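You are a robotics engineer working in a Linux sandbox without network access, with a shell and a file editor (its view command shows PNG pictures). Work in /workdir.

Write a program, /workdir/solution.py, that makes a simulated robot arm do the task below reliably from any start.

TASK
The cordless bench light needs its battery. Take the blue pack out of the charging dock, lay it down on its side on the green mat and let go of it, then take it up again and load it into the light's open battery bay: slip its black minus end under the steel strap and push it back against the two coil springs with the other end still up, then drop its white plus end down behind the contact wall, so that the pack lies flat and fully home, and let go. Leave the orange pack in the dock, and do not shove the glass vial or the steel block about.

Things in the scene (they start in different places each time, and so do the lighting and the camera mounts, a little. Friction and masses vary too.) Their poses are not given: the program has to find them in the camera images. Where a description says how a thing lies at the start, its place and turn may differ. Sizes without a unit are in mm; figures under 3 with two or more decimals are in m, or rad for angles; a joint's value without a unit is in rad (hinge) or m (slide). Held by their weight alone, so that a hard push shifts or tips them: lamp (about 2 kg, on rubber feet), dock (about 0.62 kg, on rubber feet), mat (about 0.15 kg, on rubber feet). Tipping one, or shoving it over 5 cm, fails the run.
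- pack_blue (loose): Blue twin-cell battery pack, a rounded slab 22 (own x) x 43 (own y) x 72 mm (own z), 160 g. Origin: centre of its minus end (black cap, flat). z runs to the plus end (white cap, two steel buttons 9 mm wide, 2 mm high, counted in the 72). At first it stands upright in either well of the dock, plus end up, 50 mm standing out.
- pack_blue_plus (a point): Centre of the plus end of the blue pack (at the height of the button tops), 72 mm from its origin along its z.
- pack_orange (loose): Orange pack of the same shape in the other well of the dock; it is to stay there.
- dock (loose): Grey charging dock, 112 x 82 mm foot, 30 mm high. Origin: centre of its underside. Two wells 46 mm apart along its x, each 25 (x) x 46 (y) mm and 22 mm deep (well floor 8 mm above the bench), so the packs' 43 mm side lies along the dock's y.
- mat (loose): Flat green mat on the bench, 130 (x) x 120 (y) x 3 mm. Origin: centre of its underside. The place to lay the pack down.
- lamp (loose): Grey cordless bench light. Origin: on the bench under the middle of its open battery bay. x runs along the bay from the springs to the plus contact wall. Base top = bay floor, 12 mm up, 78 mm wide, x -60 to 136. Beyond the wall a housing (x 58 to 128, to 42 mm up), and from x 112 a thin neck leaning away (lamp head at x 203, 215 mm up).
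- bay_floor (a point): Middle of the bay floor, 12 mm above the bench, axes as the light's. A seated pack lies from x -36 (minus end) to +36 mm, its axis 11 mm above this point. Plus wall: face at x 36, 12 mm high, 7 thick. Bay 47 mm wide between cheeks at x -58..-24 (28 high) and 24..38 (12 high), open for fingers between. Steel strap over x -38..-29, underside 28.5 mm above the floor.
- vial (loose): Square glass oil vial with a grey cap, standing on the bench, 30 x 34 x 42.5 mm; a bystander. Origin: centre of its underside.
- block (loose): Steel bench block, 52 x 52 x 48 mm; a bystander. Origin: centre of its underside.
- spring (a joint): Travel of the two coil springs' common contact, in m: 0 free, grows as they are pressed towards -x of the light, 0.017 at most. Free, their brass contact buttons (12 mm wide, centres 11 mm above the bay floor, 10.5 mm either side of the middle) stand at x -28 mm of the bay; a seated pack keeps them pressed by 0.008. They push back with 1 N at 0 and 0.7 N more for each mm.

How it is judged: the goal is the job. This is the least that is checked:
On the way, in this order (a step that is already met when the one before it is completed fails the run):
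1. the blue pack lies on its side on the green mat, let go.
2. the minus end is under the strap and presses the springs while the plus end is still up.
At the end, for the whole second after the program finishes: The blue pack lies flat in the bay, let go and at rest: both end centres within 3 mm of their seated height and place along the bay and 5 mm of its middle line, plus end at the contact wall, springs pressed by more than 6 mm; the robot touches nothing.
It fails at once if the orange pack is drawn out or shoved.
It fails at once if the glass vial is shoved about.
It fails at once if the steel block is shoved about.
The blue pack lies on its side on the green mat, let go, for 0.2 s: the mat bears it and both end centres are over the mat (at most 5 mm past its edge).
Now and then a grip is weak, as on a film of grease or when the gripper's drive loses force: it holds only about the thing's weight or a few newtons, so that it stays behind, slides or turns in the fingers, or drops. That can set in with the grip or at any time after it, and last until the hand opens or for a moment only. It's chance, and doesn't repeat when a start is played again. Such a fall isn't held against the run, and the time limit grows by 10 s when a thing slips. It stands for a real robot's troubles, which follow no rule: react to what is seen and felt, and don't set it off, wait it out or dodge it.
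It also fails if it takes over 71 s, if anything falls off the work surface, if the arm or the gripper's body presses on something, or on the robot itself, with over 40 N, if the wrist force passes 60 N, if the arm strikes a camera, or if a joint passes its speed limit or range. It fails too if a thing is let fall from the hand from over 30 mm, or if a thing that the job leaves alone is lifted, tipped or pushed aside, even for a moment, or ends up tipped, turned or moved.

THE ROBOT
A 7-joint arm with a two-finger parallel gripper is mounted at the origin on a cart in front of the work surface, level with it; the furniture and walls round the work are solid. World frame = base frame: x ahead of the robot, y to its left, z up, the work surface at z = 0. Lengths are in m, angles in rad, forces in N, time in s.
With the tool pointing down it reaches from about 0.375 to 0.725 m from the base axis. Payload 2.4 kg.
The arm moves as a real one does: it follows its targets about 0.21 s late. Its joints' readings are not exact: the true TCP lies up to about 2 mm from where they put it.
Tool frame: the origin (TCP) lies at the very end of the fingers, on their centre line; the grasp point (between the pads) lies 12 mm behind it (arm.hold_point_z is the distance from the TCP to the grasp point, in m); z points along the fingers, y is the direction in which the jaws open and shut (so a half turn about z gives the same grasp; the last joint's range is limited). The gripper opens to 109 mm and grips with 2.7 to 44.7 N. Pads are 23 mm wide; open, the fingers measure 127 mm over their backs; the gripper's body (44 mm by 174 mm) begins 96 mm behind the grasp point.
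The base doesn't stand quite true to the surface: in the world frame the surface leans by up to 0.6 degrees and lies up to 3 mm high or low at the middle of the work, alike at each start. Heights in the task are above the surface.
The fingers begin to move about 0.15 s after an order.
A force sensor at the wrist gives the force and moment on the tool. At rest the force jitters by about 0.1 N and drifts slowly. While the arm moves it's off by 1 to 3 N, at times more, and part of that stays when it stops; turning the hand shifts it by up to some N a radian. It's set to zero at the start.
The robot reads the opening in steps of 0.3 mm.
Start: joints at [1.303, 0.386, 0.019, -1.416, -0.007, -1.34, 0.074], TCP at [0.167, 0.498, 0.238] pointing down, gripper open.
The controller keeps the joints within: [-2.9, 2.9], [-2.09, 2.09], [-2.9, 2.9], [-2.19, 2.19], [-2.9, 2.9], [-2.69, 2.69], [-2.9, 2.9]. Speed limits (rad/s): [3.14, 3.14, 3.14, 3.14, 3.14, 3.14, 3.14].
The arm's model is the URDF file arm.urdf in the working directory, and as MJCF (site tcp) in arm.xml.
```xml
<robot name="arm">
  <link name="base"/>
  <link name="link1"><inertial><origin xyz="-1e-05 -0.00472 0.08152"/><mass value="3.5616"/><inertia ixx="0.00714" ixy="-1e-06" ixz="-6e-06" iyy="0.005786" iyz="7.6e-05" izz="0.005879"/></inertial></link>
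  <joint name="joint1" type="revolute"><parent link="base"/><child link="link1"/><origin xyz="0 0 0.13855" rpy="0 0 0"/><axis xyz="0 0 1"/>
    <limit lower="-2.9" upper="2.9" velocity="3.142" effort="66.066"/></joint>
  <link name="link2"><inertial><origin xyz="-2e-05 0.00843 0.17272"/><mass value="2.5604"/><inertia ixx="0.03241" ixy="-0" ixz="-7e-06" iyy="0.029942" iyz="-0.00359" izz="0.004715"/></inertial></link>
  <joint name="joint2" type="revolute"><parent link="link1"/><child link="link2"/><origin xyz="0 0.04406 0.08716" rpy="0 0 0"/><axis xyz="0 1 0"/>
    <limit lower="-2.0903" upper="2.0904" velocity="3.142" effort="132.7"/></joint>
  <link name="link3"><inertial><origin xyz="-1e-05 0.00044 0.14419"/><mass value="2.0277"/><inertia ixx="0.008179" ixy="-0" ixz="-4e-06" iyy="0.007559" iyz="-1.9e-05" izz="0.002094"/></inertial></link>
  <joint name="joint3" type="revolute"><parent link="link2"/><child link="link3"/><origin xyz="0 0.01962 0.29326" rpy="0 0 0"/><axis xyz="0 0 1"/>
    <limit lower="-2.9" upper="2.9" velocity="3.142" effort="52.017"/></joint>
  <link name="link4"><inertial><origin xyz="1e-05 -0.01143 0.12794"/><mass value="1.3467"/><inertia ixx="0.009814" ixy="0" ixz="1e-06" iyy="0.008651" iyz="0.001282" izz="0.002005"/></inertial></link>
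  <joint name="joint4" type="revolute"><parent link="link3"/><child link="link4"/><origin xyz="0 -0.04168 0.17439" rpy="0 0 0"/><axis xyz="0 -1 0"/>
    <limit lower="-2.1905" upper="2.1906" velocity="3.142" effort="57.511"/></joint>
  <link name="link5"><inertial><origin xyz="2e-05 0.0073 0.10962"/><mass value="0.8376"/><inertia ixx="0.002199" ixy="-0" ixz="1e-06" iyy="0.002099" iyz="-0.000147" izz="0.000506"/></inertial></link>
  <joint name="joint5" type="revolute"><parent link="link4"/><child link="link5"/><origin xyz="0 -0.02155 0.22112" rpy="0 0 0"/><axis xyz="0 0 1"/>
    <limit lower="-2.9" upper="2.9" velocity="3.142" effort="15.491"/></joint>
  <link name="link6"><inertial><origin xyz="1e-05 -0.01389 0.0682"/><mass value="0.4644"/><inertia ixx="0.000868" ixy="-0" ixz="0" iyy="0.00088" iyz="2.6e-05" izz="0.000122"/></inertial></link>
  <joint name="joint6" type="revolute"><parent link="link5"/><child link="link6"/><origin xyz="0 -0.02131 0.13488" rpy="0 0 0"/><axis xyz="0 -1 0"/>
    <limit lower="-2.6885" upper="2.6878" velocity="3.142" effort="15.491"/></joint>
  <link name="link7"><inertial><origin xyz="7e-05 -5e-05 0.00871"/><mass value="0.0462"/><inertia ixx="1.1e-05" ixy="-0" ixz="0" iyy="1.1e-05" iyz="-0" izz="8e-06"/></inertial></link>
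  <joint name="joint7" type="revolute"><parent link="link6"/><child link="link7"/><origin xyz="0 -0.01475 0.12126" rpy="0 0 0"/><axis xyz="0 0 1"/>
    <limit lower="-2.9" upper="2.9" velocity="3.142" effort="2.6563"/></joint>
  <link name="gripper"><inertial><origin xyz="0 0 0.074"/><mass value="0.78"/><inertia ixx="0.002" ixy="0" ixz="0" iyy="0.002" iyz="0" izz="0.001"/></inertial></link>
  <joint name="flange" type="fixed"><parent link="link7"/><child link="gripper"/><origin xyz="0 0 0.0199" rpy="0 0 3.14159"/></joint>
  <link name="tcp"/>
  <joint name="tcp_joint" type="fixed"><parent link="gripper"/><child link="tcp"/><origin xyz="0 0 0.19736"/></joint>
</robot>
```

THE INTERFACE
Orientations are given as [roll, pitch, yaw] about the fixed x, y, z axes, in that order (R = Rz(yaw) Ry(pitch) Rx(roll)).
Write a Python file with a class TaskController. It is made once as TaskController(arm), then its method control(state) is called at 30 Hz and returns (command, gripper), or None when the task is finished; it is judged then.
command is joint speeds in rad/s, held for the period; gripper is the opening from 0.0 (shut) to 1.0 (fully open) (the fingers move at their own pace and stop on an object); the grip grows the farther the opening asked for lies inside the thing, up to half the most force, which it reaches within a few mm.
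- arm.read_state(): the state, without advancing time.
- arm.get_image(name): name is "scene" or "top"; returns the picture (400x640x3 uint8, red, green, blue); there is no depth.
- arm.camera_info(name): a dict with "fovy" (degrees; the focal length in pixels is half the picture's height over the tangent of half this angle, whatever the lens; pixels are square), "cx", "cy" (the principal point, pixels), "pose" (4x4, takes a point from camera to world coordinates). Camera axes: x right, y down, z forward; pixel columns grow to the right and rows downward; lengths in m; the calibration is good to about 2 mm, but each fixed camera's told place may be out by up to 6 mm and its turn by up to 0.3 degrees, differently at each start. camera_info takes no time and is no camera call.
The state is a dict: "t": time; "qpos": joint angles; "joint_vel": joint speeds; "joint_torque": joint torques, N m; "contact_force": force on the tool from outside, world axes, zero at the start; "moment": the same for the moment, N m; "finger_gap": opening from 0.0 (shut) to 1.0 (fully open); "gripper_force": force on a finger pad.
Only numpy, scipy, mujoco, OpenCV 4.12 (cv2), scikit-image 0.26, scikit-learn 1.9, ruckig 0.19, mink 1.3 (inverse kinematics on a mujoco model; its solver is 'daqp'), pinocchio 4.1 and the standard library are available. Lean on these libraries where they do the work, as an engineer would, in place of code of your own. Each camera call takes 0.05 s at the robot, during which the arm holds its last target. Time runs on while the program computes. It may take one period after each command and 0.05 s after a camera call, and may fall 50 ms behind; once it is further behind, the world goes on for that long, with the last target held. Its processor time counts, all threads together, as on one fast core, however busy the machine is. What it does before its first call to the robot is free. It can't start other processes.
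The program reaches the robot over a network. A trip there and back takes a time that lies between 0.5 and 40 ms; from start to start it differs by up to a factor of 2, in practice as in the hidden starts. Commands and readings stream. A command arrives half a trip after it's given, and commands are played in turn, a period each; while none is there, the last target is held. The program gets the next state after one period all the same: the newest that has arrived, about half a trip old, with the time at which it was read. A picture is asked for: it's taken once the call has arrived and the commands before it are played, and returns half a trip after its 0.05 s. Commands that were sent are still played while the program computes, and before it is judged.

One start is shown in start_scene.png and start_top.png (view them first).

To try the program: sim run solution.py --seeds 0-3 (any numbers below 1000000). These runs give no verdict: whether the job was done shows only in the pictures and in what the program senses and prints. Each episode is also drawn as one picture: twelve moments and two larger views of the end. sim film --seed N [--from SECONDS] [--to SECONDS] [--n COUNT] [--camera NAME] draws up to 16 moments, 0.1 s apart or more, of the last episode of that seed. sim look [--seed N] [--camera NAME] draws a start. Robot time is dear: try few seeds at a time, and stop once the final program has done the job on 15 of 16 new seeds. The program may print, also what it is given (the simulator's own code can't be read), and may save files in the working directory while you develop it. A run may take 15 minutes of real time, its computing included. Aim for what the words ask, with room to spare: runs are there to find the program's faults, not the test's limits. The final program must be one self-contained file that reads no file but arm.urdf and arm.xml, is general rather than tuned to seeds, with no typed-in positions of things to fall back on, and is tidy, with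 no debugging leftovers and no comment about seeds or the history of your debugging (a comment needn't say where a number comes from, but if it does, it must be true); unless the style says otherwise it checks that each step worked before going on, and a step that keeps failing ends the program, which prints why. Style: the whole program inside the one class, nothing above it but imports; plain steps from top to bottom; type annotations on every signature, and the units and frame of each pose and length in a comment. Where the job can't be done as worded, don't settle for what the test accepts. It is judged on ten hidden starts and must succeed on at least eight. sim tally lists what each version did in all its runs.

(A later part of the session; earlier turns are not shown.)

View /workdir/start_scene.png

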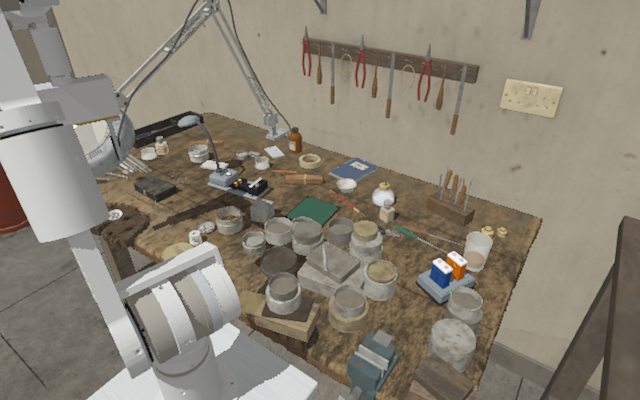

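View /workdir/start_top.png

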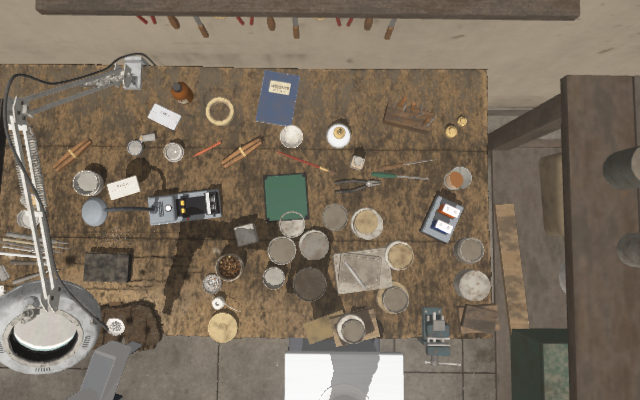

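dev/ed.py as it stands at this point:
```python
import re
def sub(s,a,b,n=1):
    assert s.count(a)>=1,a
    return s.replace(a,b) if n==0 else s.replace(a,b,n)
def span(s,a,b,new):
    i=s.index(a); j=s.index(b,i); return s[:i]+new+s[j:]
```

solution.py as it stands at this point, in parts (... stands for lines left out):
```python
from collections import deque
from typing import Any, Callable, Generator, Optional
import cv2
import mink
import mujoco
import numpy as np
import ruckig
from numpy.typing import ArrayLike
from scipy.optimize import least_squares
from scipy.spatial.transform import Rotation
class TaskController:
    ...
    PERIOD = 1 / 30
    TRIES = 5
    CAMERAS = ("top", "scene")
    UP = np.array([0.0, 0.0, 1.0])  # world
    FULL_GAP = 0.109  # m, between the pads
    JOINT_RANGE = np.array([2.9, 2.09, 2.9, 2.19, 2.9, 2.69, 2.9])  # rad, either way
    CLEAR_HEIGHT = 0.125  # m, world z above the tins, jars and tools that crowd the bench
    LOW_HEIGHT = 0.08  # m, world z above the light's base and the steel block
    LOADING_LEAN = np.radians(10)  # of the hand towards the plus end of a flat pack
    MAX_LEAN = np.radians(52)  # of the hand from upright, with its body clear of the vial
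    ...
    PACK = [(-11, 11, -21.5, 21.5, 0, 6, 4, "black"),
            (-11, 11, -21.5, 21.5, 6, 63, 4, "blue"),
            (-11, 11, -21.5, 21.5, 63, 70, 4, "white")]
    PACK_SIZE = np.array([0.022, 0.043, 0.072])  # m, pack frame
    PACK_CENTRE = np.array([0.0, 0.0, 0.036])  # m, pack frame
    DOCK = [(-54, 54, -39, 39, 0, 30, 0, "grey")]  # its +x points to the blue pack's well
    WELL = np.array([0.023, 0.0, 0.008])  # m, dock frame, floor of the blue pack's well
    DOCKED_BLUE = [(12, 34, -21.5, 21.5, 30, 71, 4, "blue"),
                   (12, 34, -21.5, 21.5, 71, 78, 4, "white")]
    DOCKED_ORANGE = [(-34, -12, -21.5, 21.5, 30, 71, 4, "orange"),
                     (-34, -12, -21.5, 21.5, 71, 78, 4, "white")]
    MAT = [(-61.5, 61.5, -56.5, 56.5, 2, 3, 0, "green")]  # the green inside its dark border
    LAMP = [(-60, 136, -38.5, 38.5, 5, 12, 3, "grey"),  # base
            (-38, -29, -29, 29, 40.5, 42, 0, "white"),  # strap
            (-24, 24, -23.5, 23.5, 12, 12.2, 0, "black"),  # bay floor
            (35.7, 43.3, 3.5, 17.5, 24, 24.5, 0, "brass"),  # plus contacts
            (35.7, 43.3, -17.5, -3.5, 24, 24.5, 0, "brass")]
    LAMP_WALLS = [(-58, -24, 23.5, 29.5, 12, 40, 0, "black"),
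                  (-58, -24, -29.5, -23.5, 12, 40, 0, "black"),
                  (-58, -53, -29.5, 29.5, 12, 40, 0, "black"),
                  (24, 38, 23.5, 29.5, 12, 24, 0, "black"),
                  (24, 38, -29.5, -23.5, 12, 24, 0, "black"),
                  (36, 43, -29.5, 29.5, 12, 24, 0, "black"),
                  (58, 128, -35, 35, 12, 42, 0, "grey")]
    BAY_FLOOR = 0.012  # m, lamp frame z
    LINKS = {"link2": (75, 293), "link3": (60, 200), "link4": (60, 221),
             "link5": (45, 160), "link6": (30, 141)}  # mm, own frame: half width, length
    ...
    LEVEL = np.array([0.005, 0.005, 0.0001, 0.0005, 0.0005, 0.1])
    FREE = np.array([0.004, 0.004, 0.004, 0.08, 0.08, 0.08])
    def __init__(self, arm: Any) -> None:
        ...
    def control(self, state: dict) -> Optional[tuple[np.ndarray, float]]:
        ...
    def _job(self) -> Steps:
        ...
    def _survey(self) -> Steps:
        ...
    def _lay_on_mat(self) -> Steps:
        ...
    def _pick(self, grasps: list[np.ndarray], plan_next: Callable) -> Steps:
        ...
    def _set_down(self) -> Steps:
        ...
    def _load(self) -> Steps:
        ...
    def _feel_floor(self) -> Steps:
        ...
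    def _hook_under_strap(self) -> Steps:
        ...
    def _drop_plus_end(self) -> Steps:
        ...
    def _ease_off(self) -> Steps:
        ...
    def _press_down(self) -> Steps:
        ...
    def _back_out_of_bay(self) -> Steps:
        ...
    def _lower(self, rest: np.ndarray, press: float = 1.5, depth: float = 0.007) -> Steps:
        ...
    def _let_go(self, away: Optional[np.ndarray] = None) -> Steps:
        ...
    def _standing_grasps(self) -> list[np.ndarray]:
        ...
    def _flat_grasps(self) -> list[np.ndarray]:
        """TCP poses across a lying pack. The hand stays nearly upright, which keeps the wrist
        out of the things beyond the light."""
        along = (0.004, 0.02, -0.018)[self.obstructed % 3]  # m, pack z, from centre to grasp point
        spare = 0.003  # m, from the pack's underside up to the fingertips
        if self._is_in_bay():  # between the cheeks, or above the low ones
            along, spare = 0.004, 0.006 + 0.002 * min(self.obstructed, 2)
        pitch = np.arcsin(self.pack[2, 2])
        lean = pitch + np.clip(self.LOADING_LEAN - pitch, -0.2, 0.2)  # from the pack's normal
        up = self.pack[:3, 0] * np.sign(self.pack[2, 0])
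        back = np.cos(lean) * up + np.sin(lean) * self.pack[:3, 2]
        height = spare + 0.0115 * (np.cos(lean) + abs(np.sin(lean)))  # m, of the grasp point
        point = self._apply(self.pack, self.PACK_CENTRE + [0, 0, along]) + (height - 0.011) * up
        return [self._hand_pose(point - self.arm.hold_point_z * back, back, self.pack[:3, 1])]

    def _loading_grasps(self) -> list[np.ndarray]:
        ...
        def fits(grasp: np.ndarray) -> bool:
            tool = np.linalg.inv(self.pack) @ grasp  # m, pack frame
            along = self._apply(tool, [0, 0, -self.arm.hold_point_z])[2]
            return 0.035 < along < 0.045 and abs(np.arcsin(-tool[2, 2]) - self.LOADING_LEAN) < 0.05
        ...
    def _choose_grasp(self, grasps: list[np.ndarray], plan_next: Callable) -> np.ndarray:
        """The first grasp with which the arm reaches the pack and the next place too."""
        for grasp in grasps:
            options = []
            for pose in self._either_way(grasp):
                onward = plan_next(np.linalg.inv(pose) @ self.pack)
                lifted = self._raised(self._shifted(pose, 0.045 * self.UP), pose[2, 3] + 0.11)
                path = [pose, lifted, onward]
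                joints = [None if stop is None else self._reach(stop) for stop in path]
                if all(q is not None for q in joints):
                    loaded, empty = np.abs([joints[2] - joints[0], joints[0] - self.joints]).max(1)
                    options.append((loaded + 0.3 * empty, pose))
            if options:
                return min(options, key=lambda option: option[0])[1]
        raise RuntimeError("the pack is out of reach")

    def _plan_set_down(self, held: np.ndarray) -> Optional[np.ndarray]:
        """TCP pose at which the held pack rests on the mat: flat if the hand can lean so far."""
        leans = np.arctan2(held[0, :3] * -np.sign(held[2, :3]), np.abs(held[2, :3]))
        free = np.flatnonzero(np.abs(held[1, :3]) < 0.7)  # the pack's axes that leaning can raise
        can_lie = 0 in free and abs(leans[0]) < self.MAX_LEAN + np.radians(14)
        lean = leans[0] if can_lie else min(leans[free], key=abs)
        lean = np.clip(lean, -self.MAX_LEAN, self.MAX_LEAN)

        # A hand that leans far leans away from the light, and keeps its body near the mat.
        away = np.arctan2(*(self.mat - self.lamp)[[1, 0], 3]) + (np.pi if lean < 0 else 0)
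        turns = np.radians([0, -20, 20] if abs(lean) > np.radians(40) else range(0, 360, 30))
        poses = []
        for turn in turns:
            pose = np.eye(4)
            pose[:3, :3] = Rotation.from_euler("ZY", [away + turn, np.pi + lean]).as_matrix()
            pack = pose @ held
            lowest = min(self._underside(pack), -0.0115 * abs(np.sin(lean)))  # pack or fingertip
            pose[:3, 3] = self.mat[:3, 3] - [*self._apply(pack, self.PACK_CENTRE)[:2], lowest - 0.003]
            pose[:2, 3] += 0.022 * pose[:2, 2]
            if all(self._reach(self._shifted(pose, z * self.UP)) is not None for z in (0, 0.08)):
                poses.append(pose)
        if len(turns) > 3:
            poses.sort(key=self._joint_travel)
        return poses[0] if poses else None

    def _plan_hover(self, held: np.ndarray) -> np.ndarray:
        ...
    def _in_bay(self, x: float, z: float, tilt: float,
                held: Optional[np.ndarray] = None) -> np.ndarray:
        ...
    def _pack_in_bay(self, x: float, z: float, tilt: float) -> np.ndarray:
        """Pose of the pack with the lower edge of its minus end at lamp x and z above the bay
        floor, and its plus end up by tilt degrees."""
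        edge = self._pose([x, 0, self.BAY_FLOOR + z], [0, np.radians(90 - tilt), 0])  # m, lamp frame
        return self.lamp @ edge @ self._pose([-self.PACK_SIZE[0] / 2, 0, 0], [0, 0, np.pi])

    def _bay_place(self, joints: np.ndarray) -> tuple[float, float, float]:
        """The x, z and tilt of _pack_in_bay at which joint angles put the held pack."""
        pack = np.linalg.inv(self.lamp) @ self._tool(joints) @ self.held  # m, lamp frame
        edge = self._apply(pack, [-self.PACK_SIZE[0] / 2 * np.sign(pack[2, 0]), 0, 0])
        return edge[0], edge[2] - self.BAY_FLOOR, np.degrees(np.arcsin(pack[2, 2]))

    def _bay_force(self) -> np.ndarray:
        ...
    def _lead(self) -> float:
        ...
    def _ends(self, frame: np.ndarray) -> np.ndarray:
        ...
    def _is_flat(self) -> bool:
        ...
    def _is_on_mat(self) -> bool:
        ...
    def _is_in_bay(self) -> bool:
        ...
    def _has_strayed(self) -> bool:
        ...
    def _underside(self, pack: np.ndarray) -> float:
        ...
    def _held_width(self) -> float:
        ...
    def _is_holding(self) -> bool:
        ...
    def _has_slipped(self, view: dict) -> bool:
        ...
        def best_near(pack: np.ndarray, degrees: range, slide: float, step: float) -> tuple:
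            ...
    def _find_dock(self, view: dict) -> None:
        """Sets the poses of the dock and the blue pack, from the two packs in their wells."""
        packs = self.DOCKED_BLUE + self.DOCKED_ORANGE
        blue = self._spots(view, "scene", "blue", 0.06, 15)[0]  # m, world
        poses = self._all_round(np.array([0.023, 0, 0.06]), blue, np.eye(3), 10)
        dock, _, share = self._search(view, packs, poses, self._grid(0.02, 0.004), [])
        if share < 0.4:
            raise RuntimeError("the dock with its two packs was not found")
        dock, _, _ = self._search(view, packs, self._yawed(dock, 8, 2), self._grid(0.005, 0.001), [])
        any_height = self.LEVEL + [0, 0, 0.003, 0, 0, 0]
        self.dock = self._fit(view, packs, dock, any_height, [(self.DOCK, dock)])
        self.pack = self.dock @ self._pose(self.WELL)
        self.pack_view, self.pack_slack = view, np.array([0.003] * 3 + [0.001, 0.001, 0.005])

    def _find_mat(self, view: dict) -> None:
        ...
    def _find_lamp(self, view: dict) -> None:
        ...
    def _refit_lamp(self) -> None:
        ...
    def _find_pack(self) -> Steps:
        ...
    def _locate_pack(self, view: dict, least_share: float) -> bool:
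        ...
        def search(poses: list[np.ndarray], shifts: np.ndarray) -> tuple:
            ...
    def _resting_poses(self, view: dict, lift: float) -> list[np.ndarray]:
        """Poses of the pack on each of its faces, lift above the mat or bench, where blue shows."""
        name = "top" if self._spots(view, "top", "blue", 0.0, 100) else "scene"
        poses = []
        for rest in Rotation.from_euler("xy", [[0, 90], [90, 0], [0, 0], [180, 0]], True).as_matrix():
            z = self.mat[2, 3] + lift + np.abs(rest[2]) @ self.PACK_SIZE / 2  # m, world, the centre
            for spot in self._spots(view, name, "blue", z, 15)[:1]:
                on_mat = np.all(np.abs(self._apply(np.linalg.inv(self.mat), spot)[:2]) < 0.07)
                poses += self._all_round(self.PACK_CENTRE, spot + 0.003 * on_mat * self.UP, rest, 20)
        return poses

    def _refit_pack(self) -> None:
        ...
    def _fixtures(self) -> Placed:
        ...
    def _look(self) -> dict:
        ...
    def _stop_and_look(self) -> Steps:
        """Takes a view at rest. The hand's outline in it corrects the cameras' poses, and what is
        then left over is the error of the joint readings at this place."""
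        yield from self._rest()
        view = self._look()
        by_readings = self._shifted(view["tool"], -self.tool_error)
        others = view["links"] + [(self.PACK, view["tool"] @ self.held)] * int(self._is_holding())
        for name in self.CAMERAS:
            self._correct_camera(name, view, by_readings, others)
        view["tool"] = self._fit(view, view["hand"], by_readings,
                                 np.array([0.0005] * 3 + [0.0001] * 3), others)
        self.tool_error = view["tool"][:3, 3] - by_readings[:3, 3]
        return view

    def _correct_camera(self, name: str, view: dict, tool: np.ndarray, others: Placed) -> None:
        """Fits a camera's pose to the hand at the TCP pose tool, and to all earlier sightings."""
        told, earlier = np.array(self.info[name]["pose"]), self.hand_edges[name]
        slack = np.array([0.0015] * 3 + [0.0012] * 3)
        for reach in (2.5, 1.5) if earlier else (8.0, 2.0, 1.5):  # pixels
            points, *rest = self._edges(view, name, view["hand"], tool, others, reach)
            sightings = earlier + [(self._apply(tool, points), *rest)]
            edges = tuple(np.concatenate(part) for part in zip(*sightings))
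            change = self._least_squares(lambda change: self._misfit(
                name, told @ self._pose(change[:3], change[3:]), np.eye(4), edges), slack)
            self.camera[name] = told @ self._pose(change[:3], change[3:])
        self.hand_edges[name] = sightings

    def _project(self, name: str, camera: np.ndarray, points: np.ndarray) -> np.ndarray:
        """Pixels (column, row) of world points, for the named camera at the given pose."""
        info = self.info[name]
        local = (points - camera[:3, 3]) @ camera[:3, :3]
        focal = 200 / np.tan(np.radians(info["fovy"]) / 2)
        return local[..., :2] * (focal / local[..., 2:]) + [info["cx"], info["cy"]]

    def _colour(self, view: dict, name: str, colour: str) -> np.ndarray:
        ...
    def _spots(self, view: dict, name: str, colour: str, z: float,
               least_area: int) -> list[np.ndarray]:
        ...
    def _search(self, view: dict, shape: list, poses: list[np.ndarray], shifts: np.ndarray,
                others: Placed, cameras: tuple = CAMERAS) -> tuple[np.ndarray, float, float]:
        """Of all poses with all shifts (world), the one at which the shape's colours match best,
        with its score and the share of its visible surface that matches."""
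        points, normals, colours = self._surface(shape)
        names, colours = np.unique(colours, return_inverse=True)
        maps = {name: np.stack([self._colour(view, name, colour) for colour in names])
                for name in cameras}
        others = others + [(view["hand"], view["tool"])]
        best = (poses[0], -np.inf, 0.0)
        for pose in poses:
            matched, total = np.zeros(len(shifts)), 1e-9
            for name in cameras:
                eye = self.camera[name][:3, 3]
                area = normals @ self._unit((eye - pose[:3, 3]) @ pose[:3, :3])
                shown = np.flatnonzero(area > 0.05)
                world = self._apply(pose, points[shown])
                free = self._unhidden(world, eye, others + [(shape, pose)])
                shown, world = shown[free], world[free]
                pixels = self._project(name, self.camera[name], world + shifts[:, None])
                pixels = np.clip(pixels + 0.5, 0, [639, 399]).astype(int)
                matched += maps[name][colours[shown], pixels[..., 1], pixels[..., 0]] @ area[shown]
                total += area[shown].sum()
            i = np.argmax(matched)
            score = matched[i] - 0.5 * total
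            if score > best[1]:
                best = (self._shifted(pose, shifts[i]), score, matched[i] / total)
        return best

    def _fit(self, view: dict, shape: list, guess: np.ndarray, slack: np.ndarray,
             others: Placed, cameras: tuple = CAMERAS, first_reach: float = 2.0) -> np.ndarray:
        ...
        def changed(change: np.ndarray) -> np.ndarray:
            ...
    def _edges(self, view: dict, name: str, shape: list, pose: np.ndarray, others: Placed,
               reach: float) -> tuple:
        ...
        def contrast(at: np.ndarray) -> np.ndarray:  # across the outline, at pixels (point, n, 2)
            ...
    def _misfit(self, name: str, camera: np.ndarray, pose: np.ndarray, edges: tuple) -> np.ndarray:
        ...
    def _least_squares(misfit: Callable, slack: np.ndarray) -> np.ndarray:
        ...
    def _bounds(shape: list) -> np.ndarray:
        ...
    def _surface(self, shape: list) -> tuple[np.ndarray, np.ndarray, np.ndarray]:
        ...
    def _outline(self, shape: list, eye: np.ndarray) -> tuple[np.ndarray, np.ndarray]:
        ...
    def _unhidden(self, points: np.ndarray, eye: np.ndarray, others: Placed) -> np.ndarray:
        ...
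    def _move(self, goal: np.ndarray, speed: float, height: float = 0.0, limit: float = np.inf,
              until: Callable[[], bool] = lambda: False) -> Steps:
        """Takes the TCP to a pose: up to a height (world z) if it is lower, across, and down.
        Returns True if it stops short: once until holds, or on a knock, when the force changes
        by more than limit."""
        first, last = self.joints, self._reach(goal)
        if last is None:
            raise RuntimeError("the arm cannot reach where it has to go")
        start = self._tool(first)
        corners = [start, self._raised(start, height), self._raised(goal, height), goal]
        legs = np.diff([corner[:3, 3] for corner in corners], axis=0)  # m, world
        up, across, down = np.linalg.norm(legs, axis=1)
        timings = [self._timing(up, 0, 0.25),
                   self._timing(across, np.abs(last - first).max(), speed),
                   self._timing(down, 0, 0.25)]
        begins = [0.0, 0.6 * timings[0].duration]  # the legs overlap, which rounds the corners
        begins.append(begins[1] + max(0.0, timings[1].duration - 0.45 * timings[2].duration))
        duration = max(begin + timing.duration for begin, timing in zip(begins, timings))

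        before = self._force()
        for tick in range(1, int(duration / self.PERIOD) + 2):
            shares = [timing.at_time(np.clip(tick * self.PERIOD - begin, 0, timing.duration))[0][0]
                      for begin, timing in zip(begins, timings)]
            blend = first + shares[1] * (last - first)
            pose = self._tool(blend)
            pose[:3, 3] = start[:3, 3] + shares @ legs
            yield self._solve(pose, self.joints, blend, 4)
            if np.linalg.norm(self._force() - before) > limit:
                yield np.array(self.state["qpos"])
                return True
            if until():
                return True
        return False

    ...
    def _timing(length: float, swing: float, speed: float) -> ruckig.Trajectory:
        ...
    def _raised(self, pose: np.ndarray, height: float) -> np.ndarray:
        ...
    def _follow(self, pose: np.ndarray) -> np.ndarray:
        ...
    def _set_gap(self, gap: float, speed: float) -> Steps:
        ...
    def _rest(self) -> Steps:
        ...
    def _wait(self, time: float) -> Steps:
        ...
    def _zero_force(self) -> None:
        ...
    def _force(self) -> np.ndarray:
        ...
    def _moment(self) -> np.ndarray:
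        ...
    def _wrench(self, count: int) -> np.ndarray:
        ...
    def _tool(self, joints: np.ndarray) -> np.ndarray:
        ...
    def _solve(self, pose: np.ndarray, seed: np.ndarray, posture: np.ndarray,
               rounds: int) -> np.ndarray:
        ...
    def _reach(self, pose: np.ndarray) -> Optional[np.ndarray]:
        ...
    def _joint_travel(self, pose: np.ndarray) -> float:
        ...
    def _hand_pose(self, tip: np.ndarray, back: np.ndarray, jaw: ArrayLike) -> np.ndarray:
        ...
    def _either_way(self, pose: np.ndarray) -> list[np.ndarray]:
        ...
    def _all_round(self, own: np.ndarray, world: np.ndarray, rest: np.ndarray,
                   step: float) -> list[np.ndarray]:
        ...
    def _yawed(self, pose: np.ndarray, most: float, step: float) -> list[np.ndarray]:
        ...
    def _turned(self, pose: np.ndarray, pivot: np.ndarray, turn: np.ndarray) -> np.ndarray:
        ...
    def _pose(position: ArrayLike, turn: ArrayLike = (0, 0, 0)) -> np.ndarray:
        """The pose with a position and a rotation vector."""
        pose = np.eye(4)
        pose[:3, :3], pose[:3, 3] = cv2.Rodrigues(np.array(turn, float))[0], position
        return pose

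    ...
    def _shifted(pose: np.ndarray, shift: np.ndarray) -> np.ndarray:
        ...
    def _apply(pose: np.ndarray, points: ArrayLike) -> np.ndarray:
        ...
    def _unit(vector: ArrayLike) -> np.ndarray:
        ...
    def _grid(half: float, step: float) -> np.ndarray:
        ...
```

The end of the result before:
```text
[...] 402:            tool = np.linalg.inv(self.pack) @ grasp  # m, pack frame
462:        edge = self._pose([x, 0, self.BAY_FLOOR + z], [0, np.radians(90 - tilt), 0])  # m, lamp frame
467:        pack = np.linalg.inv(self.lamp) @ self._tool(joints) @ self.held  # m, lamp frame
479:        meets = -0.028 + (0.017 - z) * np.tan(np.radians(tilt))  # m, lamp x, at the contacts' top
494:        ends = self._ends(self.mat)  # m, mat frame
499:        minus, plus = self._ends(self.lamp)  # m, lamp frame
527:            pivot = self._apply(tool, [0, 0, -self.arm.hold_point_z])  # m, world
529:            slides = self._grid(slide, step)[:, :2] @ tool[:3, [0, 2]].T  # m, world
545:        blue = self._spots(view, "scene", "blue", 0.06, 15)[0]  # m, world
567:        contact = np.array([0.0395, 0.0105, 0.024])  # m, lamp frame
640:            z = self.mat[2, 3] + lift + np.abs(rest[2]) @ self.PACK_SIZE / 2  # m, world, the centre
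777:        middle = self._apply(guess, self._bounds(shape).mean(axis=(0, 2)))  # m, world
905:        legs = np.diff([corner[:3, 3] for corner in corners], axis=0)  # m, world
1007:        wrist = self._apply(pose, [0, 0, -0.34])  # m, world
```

```bash
cd /workdir && cat > dev/e10.py <<'E'
from ed import *
s=open('/workdir/solution.py').read()
s=sub(s,'''            pose[:3, 3] = self.mat[:3, 3] - [*self._apply(pack, self.PACK_CENTRE)[:2], lowest - 0.003]
''','''            centre = self._apply(pack, self.PACK_CENTRE)  # m, world axes, from the TCP
            pose[:3, 3] = self.mat[:3, 3] - [centre[0], centre[1], lowest - 0.003]
''')
s=sub(s,"            pose = np.eye(4)\n            pose[:3, :3] = Rotation","            pose = np.eye(4)  # TCP pose\n            pose[:3, :3] = Rotation")
s=sub(s,"            pack = pose @ held\n","            pack = pose @ held  # pose, with the TCP at the origin\n")
s=sub(s,"# pack or fingertip","# m, pack or tip")
s=sub(s,"        edge = self._pose([x, 0, self.BAY_FLOOR + z], [0, np.radians(90 - tilt), 0])  # m, lamp frame\n","        pitch = np.radians(90 - tilt)\n        edge = self._pose([x, 0, self.BAY_FLOOR + z], [0, pitch, 0])  # pose in the lamp frame\n")
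s=sub(s,"        dock, _, _ = self._search(view, packs, self._yawed(dock, 8, 2), self._grid(0.005, 0.001), [])\n","        poses = self._yawed(dock, 8, 2)\n        dock, _, _ = self._search(view, packs, poses, self._grid(0.005, 0.001), [])\n")
s=sub(s,'''        for rest in Rotation.from_euler("xy", [[0, 90], [90, 0], [0, 0], [180, 0]], True).as_matrix():\n''','''        faces = Rotation.from_euler("xy", [[0, 90], [90, 0], [0, 0], [180, 0]], degrees=True)\n        for rest in faces.as_matrix():\n''')
s=sub(s,'''                poses += self._all_round(self.PACK_CENTRE, spot + 0.003 * on_mat * self.UP, rest, 20)\n''','''                centre = spot + 0.003 * on_mat * self.UP  # m, world\n                poses += self._all_round(self.PACK_CENTRE, centre, rest, 20)\n''')
s=sub(s,"@ grasp  # m, pack frame\n            along = self._apply(tool, [0, 0, -self.arm.hold_point_z])[2]\n","@ grasp  # TCP pose in the pack frame\n            along = self._apply(tool, [0, 0, -self.arm.hold_point_z])[2]  # m, pack z\n")
s=sub(s,"@ self.held  # m, lamp frame","@ self.held  # in the lamp frame")
s=sub(s,"np.sign(pack[2, 0]), 0, 0])\n","np.sign(pack[2, 0]), 0, 0])  # m, likewise\n")
s=sub(s,"        start = self._tool(first)\n","        start = self._tool(first)  # TCP pose\n")
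s=sub(s,'''        by_readings = self._shifted(view["tool"], -self.tool_error)\n''','''        by_readings = self._shifted(view["tool"], -self.tool_error)  # TCP pose\n''')
s=sub(s,"        slack = np.array([0.0015] * 3 + [0.0012] * 3)\n","        slack = np.array([0.0015] * 3 + [0.0012] * 3)  # m and rad, camera frame\n")
s=sub(s,"        local = (points - camera[:3, 3]) @ camera[:3, :3]\n","        local = (points - camera[:3, 3]) @ camera[:3, :3]  # m, camera frame\n")
s=sub(s,"/ ray[2]\n","/ ray[2]  # m, world\n")
s=sub(s,"                eye = self.camera[name][:3, 3]\n","                eye = self.camera[name][:3, 3]  # m, world\n")
s=sub(s,"                path = [pose, lifted, onward]\n","                path = [pose, lifted, onward]  # TCP poses\n")
s=sub(s,"        point = self._apply(self.pack, self.PACK_CENTRE + [0, 0, along]) + (height - 0.011) * up\n","        point = self._apply(self.pack, self.PACK_CENTRE + [0, 0, along])  # m, world\n        point += (height - 0.011) * up\n")
open('/workdir/solution.py','w').write(s)
E
cd dev && python e10.py && cd .. && awk 'length>100{print FILENAME": "FNR": "$0}' solution.py; python - <<'E'
import ast
t=ast.parse(open('/workdir/solution.py').read())
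print([type(n).__name__ for n in t.body])
src=open('/workdir/solution.py').read()
for n in ast.walk(t):
    if isinstance(n,ast.FunctionDef):
        if n.returns is None or any(a.annotation is None and a.arg!='self' for a in n.args.args): print('unannotated',n.name)
        if src.count(n.name)<2: print('unused',n.name)
        st={x.id for x in ast.walk(n) if isinstance(x,ast.Name) and isinstance(x.ctx,ast.Store)}; ld={x.id for x in ast.walk(n) if isinstance(x,ast.Name) and isinstance(x.ctx,ast.Load)}
        if st-ld-{'_'}: print(n.name,st-ld)
E
sed -n 108,490p solution.py
```

```text
solution.py: 471:         edge = self._apply(pack, [-self.PACK_SIZE[0] / 2 * np.sign(pack[2, 0]), 0, 0])  # m, likewise
['ImportFrom', 'ImportFrom', 'Import', 'Import', 'Import', 'Import', 'Import', 'ImportFrom', 'ImportFrom', 'ImportFrom', 'ClassDef']
unused __init__
unused control
        speeds /= max(1.0, np.abs(speeds).max() / 2.8)
        self.sent = self.sent + speeds * self.PERIOD
        return speeds, self.gap / self.FULL_GAP

    # ------------------------------------------------------------------ the job

    def _job(self) -> Steps:
        """Survey, dock to mat, mat to bay; a step that did not work is taken again."""
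        yield from self._survey()
        yield from self._lay_on_mat()
        for _ in range(self.TRIES):
            if not self._loading_grasps():
                yield from self._lay_on_mat()
            felt_home = False
            if (yield from self._pick(self._loading_grasps(), self._plan_hover)):
                felt_home = yield from self._load()
            yield from self._find_pack()
            minus, plus = self._ends(self.lamp)  # m, lamp frame
            if self._is_in_bay() and minus[0] < -0.03:
                looks_flat = plus[2] - minus[2] < 0.005
                if (felt_home and looks_flat) or (yield from self._press_down()):
                    print("The pack is seated in the bay.")
                    return
        raise RuntimeError("the pack would not go home in the bay")

    def _survey(self) -> Steps:
        """Shows the hand to the cameras to correct their poses, and finds the things."""
        first = self._look()
        blue = self._spots(first, "scene", "blue", 0.06, 15)  # m, world
        if not blue:
            raise RuntimeError("the blue pack is not to be seen")
        beside_dock = [blue[0][0], blue[0][1] + 0.14, self.CLEAR_HEIGHT + 0.01]  # m, world
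        show = self._hand_pose(beside_dock, self._unit([0.1, -0.35, 1.0]), [0.0, 1.0, 0.0])
        self.gap = 0.06
        yield from self._move(min(self._either_way(show), key=self._joint_travel), speed=0.6)
        second = yield from self._stop_and_look()
        self._find_dock(first)
        self._find_mat(first)
        self._find_lamp(second)
        self.trim = self.joints - self.arm.read_state()["qpos"]

    def _lay_on_mat(self) -> Steps:
        """Leaves the pack lying flat on the mat, let go."""
        for _ in range(self.TRIES):
            grasps = self._flat_grasps() if self._is_flat() else self._standing_grasps()
            if (yield from self._pick(grasps, self._plan_set_down)):
                yield from self._set_down()
            yield from self._find_pack()
            if self._is_on_mat():
                return
        raise RuntimeError("the pack would not lie on the mat")

    def _pick(self, grasps: list[np.ndarray], plan_next: Callable) -> Steps:
        """Grips and lifts the pack with the best of the grasps (TCP poses); True if it came."""
        grasp = self._choose_grasp(grasps, plan_next)  # TCP pose
        self.held = np.linalg.inv(grasp) @ self.pack
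        strayed = self._has_strayed()  # then the hand feels its way down from above the clutter
        self.gap = self._held_width() + (0.014 if strayed else 0.02)
        above = max(0.04, 0.1 - grasp[2, 3]) if strayed else 0.04  # m, over the grasp
        yield from self._move(self._shifted(grasp, above * self.UP), 0.4, self.CLEAR_HEIGHT)

        # A look at the hand here takes out the errors of the cameras and of the arm.
        yield from self._stop_and_look()
        self._refit_pack()
        grasp = self.pack @ np.linalg.inv(self.held)
        if (yield from self._move(grasp, speed=0.04 if strayed else 0.06, limit=5.0)):
            print("The fingers met something on the way to the pack.")
            self.obstructed += 1
            yield from self._let_go()
            return False
        yield from self._rest()
        self._zero_force()

        yield from self._set_gap(self._held_width() - 0.014, 0.05)
        self.held = np.linalg.inv(self._tool(self.state["qpos"])) @ self.pack
        self.held[1, 3] -= self._apply(self.held, self.PACK_CENTRE)[1]
        if not self._is_holding():
            print("The fingers missed the pack.")
            yield from self._let_go()
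            return False

        if self._is_in_bay():
            yield from self._back_out_of_bay()
        start = self._tool(self.joints)  # TCP pose
        most = 14.0 if self._is_flat() else 6.5  # N; at a well, too little to lift the dock
        stuck = yield from self._move(self._shifted(start, (above + 0.005) * self.UP), speed=0.07,
                                      until=lambda: self._force()[2] < -most)
        yield from self._wait(0.15)
        if stuck or not self._is_holding():
            print("The pack did not come along.")
            if stuck:
                yield from self._lower(start)
            yield from self._let_go()
            return False
        self.obstructed = 0
        return True

    def _set_down(self) -> Steps:
        """Carries the pack to the mat, lowers it until the mat bears it, and lets go."""
        for slips in range(4):
            rest = self._plan_set_down(self.held)  # TCP pose
            if rest is None:
                raise RuntimeError("the hand cannot set the pack down as it holds it")
            tool = self._tool(self.joints)  # TCP pose
            hanging = max(0.0, tool[2, 3] - self._underside(tool @ self.held))  # m, below the TCP
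            yield from self._move(self._shifted(rest, 0.06 * self.UP), 0.35,
                                  self.CLEAR_HEIGHT + hanging if slips == 0 else 0.0)
            view = yield from self._stop_and_look()
            if not self._is_holding():
                print("The pack dropped on the way to the mat.")
                yield from self._let_go()
                return
            if slips == 3 or not self._has_slipped(view):
                break
        if (yield from self._lower(rest)) and not slips:
            # Half of the height's surprise is put down to the bench, half to the grip.
            pack = self._tool(self.state["qpos"]) @ self.held  # pose
            rise = self._underside(pack) - self.mat[2, 3] - 0.003  # m, world z
            if abs(rise) < 0.007:
                self.mat = self._shifted(self.mat, rise / 2 * self.UP)
                self.lamp = self._shifted(self.lamp, rise / 2 * self.UP)
        yield from self._let_go(self._tool(self.joints) @ self._pose([0, 0, -0.09]))

    def _load(self) -> Steps:
        """Carries the pack to the light, loads it and lets go; True if it was felt to go home."""
        near = self._is_on_mat() or self._is_in_bay()
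        yield from self._move(self._plan_hover(self.held), 0.3,
                              self.LOW_HEIGHT if near else self.CLEAR_HEIGHT + 0.01)
        view = yield from self._stop_and_look()
        if not self._is_holding():
            print("The pack dropped on the way to the light.")
            yield from self._let_go()
            return False
        if self._has_slipped(view):
            yield from self._set_down()
            return False
        self._refit_lamp()
        home = ((yield from self._feel_floor()) and (yield from self._hook_under_strap())
                and (yield from self._drop_plus_end()) and (yield from self._ease_off()))
        yield from self._let_go(self._in_bay(-0.03, 0.1, np.degrees(self.LOADING_LEAN)))
        return home

    def _feel_floor(self) -> Steps:
        """Touches the bay floor with the minus end in front of the cheeks, to learn its height."""
        touched = yield from self._lower(self._in_bay(-0.014, 0.0, 17))
        _, z, _ = self._bay_place(self.state["qpos"])  # m, above the bay floor
        if not touched or abs(z) > 0.006:
            print("The bay floor was not felt where it should be.")
            return False
        self.lamp = self._shifted(self.lamp, z * self.UP)
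        self._refit_lamp()
        return True

    def _hook_under_strap(self) -> Steps:
        """Slides the minus end under the strap and against the springs, with the plus end up.
        The light's feet hold little more than the springs need, so the push is set by force."""
        for _ in range(3):
            yield from self._move(self._in_bay(-0.015, 0.0025, 16.5), speed=0.03)
            yield from self._rest()
            self._zero_force()
            x, push, lead = -0.015, 0.0, 0.0  # m of lamp x asked for, N, m
            for tick in range(150):
                x -= min(0.002 * tick, 0.014, 0.0035 * (8.4 - push)) * self.PERIOD
                z = np.interp(x, [-0.042, -0.026], [0.0, 0.002])
                yield self._follow(self._in_bay(x, z, np.interp(x, [-0.042, -0.015], [12, 16.5])))
                push, lead = self._bay_force()[0], self._lead()
                if push > 7.2 or not -0.0045 < lead < (0.008 if push > 5.5 else 0.005):
                    break
            if push > 7.2 and lead > -0.0045:
                return True
            if lead > 0:
                print("The pack slid in the fingers, or the light gave way.")
                return False

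            # The moment about the vertical tells which cheek is in the way.
            print("The minus end was blocked.")
            aside = 0.0025 * np.sign(self._moment()[2])  # m, lamp y
            yield from self._move(self._in_bay(-0.015, 0.0025, 16.5), speed=0.03)
            self.lamp = self.lamp @ self._pose([0, aside, 0])
        return False

    def _drop_plus_end(self) -> Steps:
        """Lowers the plus end behind the wall with the springs held pressed; True once the pack
        bears on the floor. Should it land on the wall, the push grows until it slides off."""
        x, z, tilt = self._bay_place(self.joints)  # m, m, degrees, as asked for
        for tick in range(170):
            push, _, bearing = self._bay_force()
            _, height, slope = self._bay_place(self.state["qpos"])  # m, degrees, as read
            if height < 0.002 and slope < 1.5 and bearing > 5.5:
                return True
            if push < 4.5 or self._lead() > 0.011 or (slope < 4 and bearing > 7.2):
                break
            wanted = 7.7 + 0.3 * np.clip(bearing, 0, 8)  # N of push
            x -= np.clip(0.0035 * (wanted - push), -0.005, 0.006) * self.PERIOD
            pace = np.clip((7.5 - bearing) / 3, -1, min(1, tick / 8)) * self.PERIOD  # s
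            if tilt > -0.3:
                x, tilt = x - 0.002 * pace, tilt - 8 * pace
            if tilt < 2:
                z -= 0.005 * pace
            yield self._follow(self._in_bay(x, z, tilt))
        print("The plus end did not go down behind the wall.")
        return False

    def _ease_off(self) -> Steps:
        """Lets the springs push the pack forward; True if the wall soon takes their force."""
        deepest, _, _ = self._bay_place(self.state["qpos"])  # m, lamp x
        x, z, tilt = self._bay_place(self.joints)  # m, m, degrees, as asked for
        unloaded = yield from self._move(self._in_bay(x + 0.016, z + 0.002, tilt), speed=0.014,
                                         until=lambda: self._bay_force()[0] < 3.0)
        return unloaded and self._bay_place(self.state["qpos"])[0] - deepest < 0.005

    def _press_down(self) -> Steps:
        """Presses on the pack near its plus end; True if its top is then at the seated height."""
        top = self._apply(self.lamp, [0.018, 0, self.BAY_FLOOR + self.PACK_SIZE[0]])  # m, world
        pose = min(self._either_way(self._hand_pose(top, self.UP, self.lamp[:3, 1])),
                   key=self._joint_travel)  # TCP pose
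        self.gap = 0.012
        yield from self._move(self._shifted(pose, 0.04 * self.UP), speed=0.2)
        yield from self._lower(self._shifted(pose, 0.005 * self.UP), press=8.0, depth=0.016)
        yield from self._wait(0.2)
        proud = self._tool(self.state["qpos"])[2, 3] - top[2]  # m, world z
        yield from self._move(self._shifted(pose, 0.1 * self.UP), speed=0.2)
        if -0.006 < proud < 0.002:
            return True
        print("The pack is not flat in the bay.")
        self.gap = 0.06
        yield from self._find_pack()
        return False

    def _back_out_of_bay(self) -> Steps:
        """Draws a gripped pack out from under the strap, plus end first."""
        x, z, tilt = self._bay_place(self.joints)  # m, m, degrees
        if x < -0.018:
            if tilt < 9:
                yield from self._move(self._in_bay(x - 0.006, z + 0.001, 12), speed=0.006)
            yield from self._move(self._in_bay(-0.013, z + 0.002, 17), speed=0.025)
            yield from self._wait(0.2)

    def _lower(self, rest: np.ndarray, press: float = 1.5, depth: float = 0.007) -> Steps:
        """Lowers the TCP to a pose, and up to depth below it, until it bears on something with
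        the force press; True if it did."""
        yield from self._move(self._shifted(rest, 0.006 * self.UP), speed=0.08, limit=4.5)
        yield from self._wait(0.3)
        self._zero_force()
        touched = yield from self._move(self._shifted(rest, -depth * self.UP), speed=0.008,
                                        until=lambda: self._force()[2] > press)
        if touched:
            yield np.array(self.state["qpos"])
        return touched

    def _let_go(self, away: Optional[np.ndarray] = None) -> Steps:
        """Opens the fingers and withdraws the TCP to a pose, or else straight up."""
        yield from self._wait(0.1)
        yield from self._set_gap(self._held_width() + 0.02, 0.08)
        if away is None:
            away = self._tool(self.joints)
            away[2, 3] = max(away[2, 3] + 0.01, self.CLEAR_HEIGHT)
        yield from self._move(away, speed=0.2)

    # ------------------------------------------------------------------ grasps and places

    def _standing_grasps(self) -> list[np.ndarray]:
        """TCP poses at the top of a standing pack, leaning so that it can be laid flat. One that
        has strayed and stands on its edge is pinched from above, which takes less room."""
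        axes = self.pack[:3, :3].T
        tall = 1 + np.argmax(np.abs(axes[1:, 2]))
        up = axes[tall] * np.sign(axes[tall, 2])
        top = self._apply(self.pack, self.PACK_CENTRE) + up * self.PACK_SIZE[tall] / 2  # m, world
        if tall == 1 and self._has_strayed():
            along = (0.0, 0.02, -0.02)[self.obstructed % 3]  # m, pack z, from the centre
            return [self._hand_pose(top + along * axes[2] - 0.02 * up, up, axes[0])]
        outward = axes[0] * np.sign(axes[0] @ top) * (-1) ** self.obstructed
        return [self._hand_pose(top + 0.0015 * side - 0.0185 * up,
                                np.cos(lean) * up + np.sin(lean) * side, axes[3 - tall])
                for side in (outward, -outward) for lean in np.radians([35, 32, 29, 26])]

    def _flat_grasps(self) -> list[np.ndarray]:
        """TCP poses across a lying pack. The hand stays nearly upright, which keeps the wrist
        out of the things beyond the light."""
        along = (0.004, 0.02, -0.018)[self.obstructed % 3]  # m, pack z, from centre to grasp point
        spare = 0.003  # m, from the pack's underside up to the fingertips
        if self._is_in_bay():  # between the cheeks, or above the low ones
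            along, spare = 0.004, 0.006 + 0.002 * min(self.obstructed, 2)
        pitch = np.arcsin(self.pack[2, 2])
        lean = pitch + np.clip(self.LOADING_LEAN - pitch, -0.2, 0.2)  # from the pack's normal
        up = self.pack[:3, 0] * np.sign(self.pack[2, 0])
        back = np.cos(lean) * up + np.sin(lean) * self.pack[:3, 2]
        height = spare + 0.0115 * (np.cos(lean) + abs(np.sin(lean)))  # m, of the grasp point
        point = self._apply(self.pack, self.PACK_CENTRE + [0, 0, along])  # m, world
        point += (height - 0.011) * up
        return [self._hand_pose(point - self.arm.hold_point_z * back, back, self.pack[:3, 1])]

    def _loading_grasps(self) -> list[np.ndarray]:
        """Those of the flat grasps that leave the hand room at the light while loading."""
        def fits(grasp: np.ndarray) -> bool:
            tool = np.linalg.inv(self.pack) @ grasp  # TCP pose in the pack frame
            along = self._apply(tool, [0, 0, -self.arm.hold_point_z])[2]  # m, pack z
            return 0.035 < along < 0.045 and abs(np.arcsin(-tool[2, 2]) - self.LOADING_LEAN) < 0.05
        return list(filter(fits, self._flat_grasps())) if self._is_flat() else []

    def _choose_grasp(self, grasps: list[np.ndarray], plan_next: Callable) -> np.ndarray:
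        """The first grasp with which the arm reaches the pack and the next place too."""
        for grasp in grasps:
            options = []
            for pose in self._either_way(grasp):
                onward = plan_next(np.linalg.inv(pose) @ self.pack)
                lifted = self._raised(self._shifted(pose, 0.045 * self.UP), pose[2, 3] + 0.11)
                path = [pose, lifted, onward]  # TCP poses
                joints = [None if stop is None else self._reach(stop) for stop in path]
                if all(q is not None for q in joints):
                    loaded, empty = np.abs([joints[2] - joints[0], joints[0] - self.joints]).max(1)
                    options.append((loaded + 0.3 * empty, pose))
            if options:
                return min(options, key=lambda option: option[0])[1]
        raise RuntimeError("the pack is out of reach")

    def _plan_set_down(self, held: np.ndarray) -> Optional[np.ndarray]:
        """TCP pose at which the held pack rests on the mat: flat if the hand can lean so far."""
        leans = np.arctan2(held[0, :3] * -np.sign(held[2, :3]), np.abs(held[2, :3]))
        free = np.flatnonzero(np.abs(held[1, :3]) < 0.7)  # the pack's axes that leaning can raise
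        can_lie = 0 in free and abs(leans[0]) < self.MAX_LEAN + np.radians(14)
        lean = leans[0] if can_lie else min(leans[free], key=abs)
        lean = np.clip(lean, -self.MAX_LEAN, self.MAX_LEAN)

        # A hand that leans far leans away from the light, and keeps its body near the mat.
        away = np.arctan2(*(self.mat - self.lamp)[[1, 0], 3]) + (np.pi if lean < 0 else 0)
        turns = np.radians([0, -20, 20] if abs(lean) > np.radians(40) else range(0, 360, 30))
        poses = []
        for turn in turns:
            pose = np.eye(4)  # TCP pose
            pose[:3, :3] = Rotation.from_euler("ZY", [away + turn, np.pi + lean]).as_matrix()
            pack = pose @ held  # pose, with the TCP at the origin
            lowest = min(self._underside(pack), -0.0115 * abs(np.sin(lean)))  # m, pack or tip
            centre = self._apply(pack, self.PACK_CENTRE)  # m, world axes, from the TCP
            pose[:3, 3] = self.mat[:3, 3] - [centre[0], centre[1], lowest - 0.003]
            pose[:2, 3] += 0.022 * pose[:2, 2]
            if all(self._reach(self._shifted(pose, z * self.UP)) is not None for z in (0, 0.08)):
                poses.append(pose)
        if len(turns) > 3:
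            poses.sort(key=self._joint_travel)
        return poses[0] if poses else None

    def _plan_hover(self, held: np.ndarray) -> np.ndarray:
        """TCP pose that holds the pack above the bay."""
        return self._in_bay(-0.01, 0.042, 8, held)

    def _in_bay(self, x: float, z: float, tilt: float,
                held: Optional[np.ndarray] = None) -> np.ndarray:
        """TCP pose that holds the pack at _pack_in_bay(x, z, tilt), either face up."""
        held = self.held if held is None else held
        face_up = self._pose([0, 0, 0], [0, 0, np.pi if held[2, 0] > 0 else 0])
        return self._pack_in_bay(x, z, tilt) @ face_up @ np.linalg.inv(held)

    def _pack_in_bay(self, x: float, z: float, tilt: float) -> np.ndarray:
        """Pose of the pack with the lower edge of its minus end at lamp x and z above the bay
        floor, and its plus end up by tilt degrees."""
        pitch = np.radians(90 - tilt)
        edge = self._pose([x, 0, self.BAY_FLOOR + z], [0, pitch, 0])  # pose in the lamp frame
        return self.lamp @ edge @ self._pose([-self.PACK_SIZE[0] / 2, 0, 0], [0, 0, np.pi])

    def _bay_place(self, joints: np.ndarray) -> tuple[float, float, float]:
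        """The x, z and tilt of _pack_in_bay at which joint angles put the held pack."""
        pack = np.linalg.inv(self.lamp) @ self._tool(joints) @ self.held  # in the lamp frame
        edge = self._apply(pack, [-self.PACK_SIZE[0] / 2 * np.sign(pack[2, 0]), 0, 0])  # m, likewise
        return edge[0], edge[2] - self.BAY_FLOOR, np.degrees(np.arcsin(pack[2, 2]))

    def _bay_force(self) -> np.ndarray:
        """The force on the tool since it was last zeroed, lamp axes."""
        return self._force() @ self.lamp[:3, :3]

    def _lead(self) -> float:
        """How much farther the hand has gone into the bay than the springs' force accounts for."""
        x, z, tilt = self._bay_place(self.state["qpos"])
        push = self._bay_force()[0]
        meets = -0.028 + (0.017 - z) * np.tan(np.radians(tilt))  # m, lamp x, at the contacts' top
        return max(0.0, meets - x) if push < 1.5 else meets - (push - 1.0) / 700 - x

    # ------------------------------------------------------------------ checks

    def _ends(self, frame: np.ndarray) -> np.ndarray:
        """The centres of the pack's minus and plus end in the frame with the given pose."""
        return self._apply(np.linalg.inv(frame) @ self.pack, [[0, 0, 0], 2 * self.PACK_CENTRE])
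```

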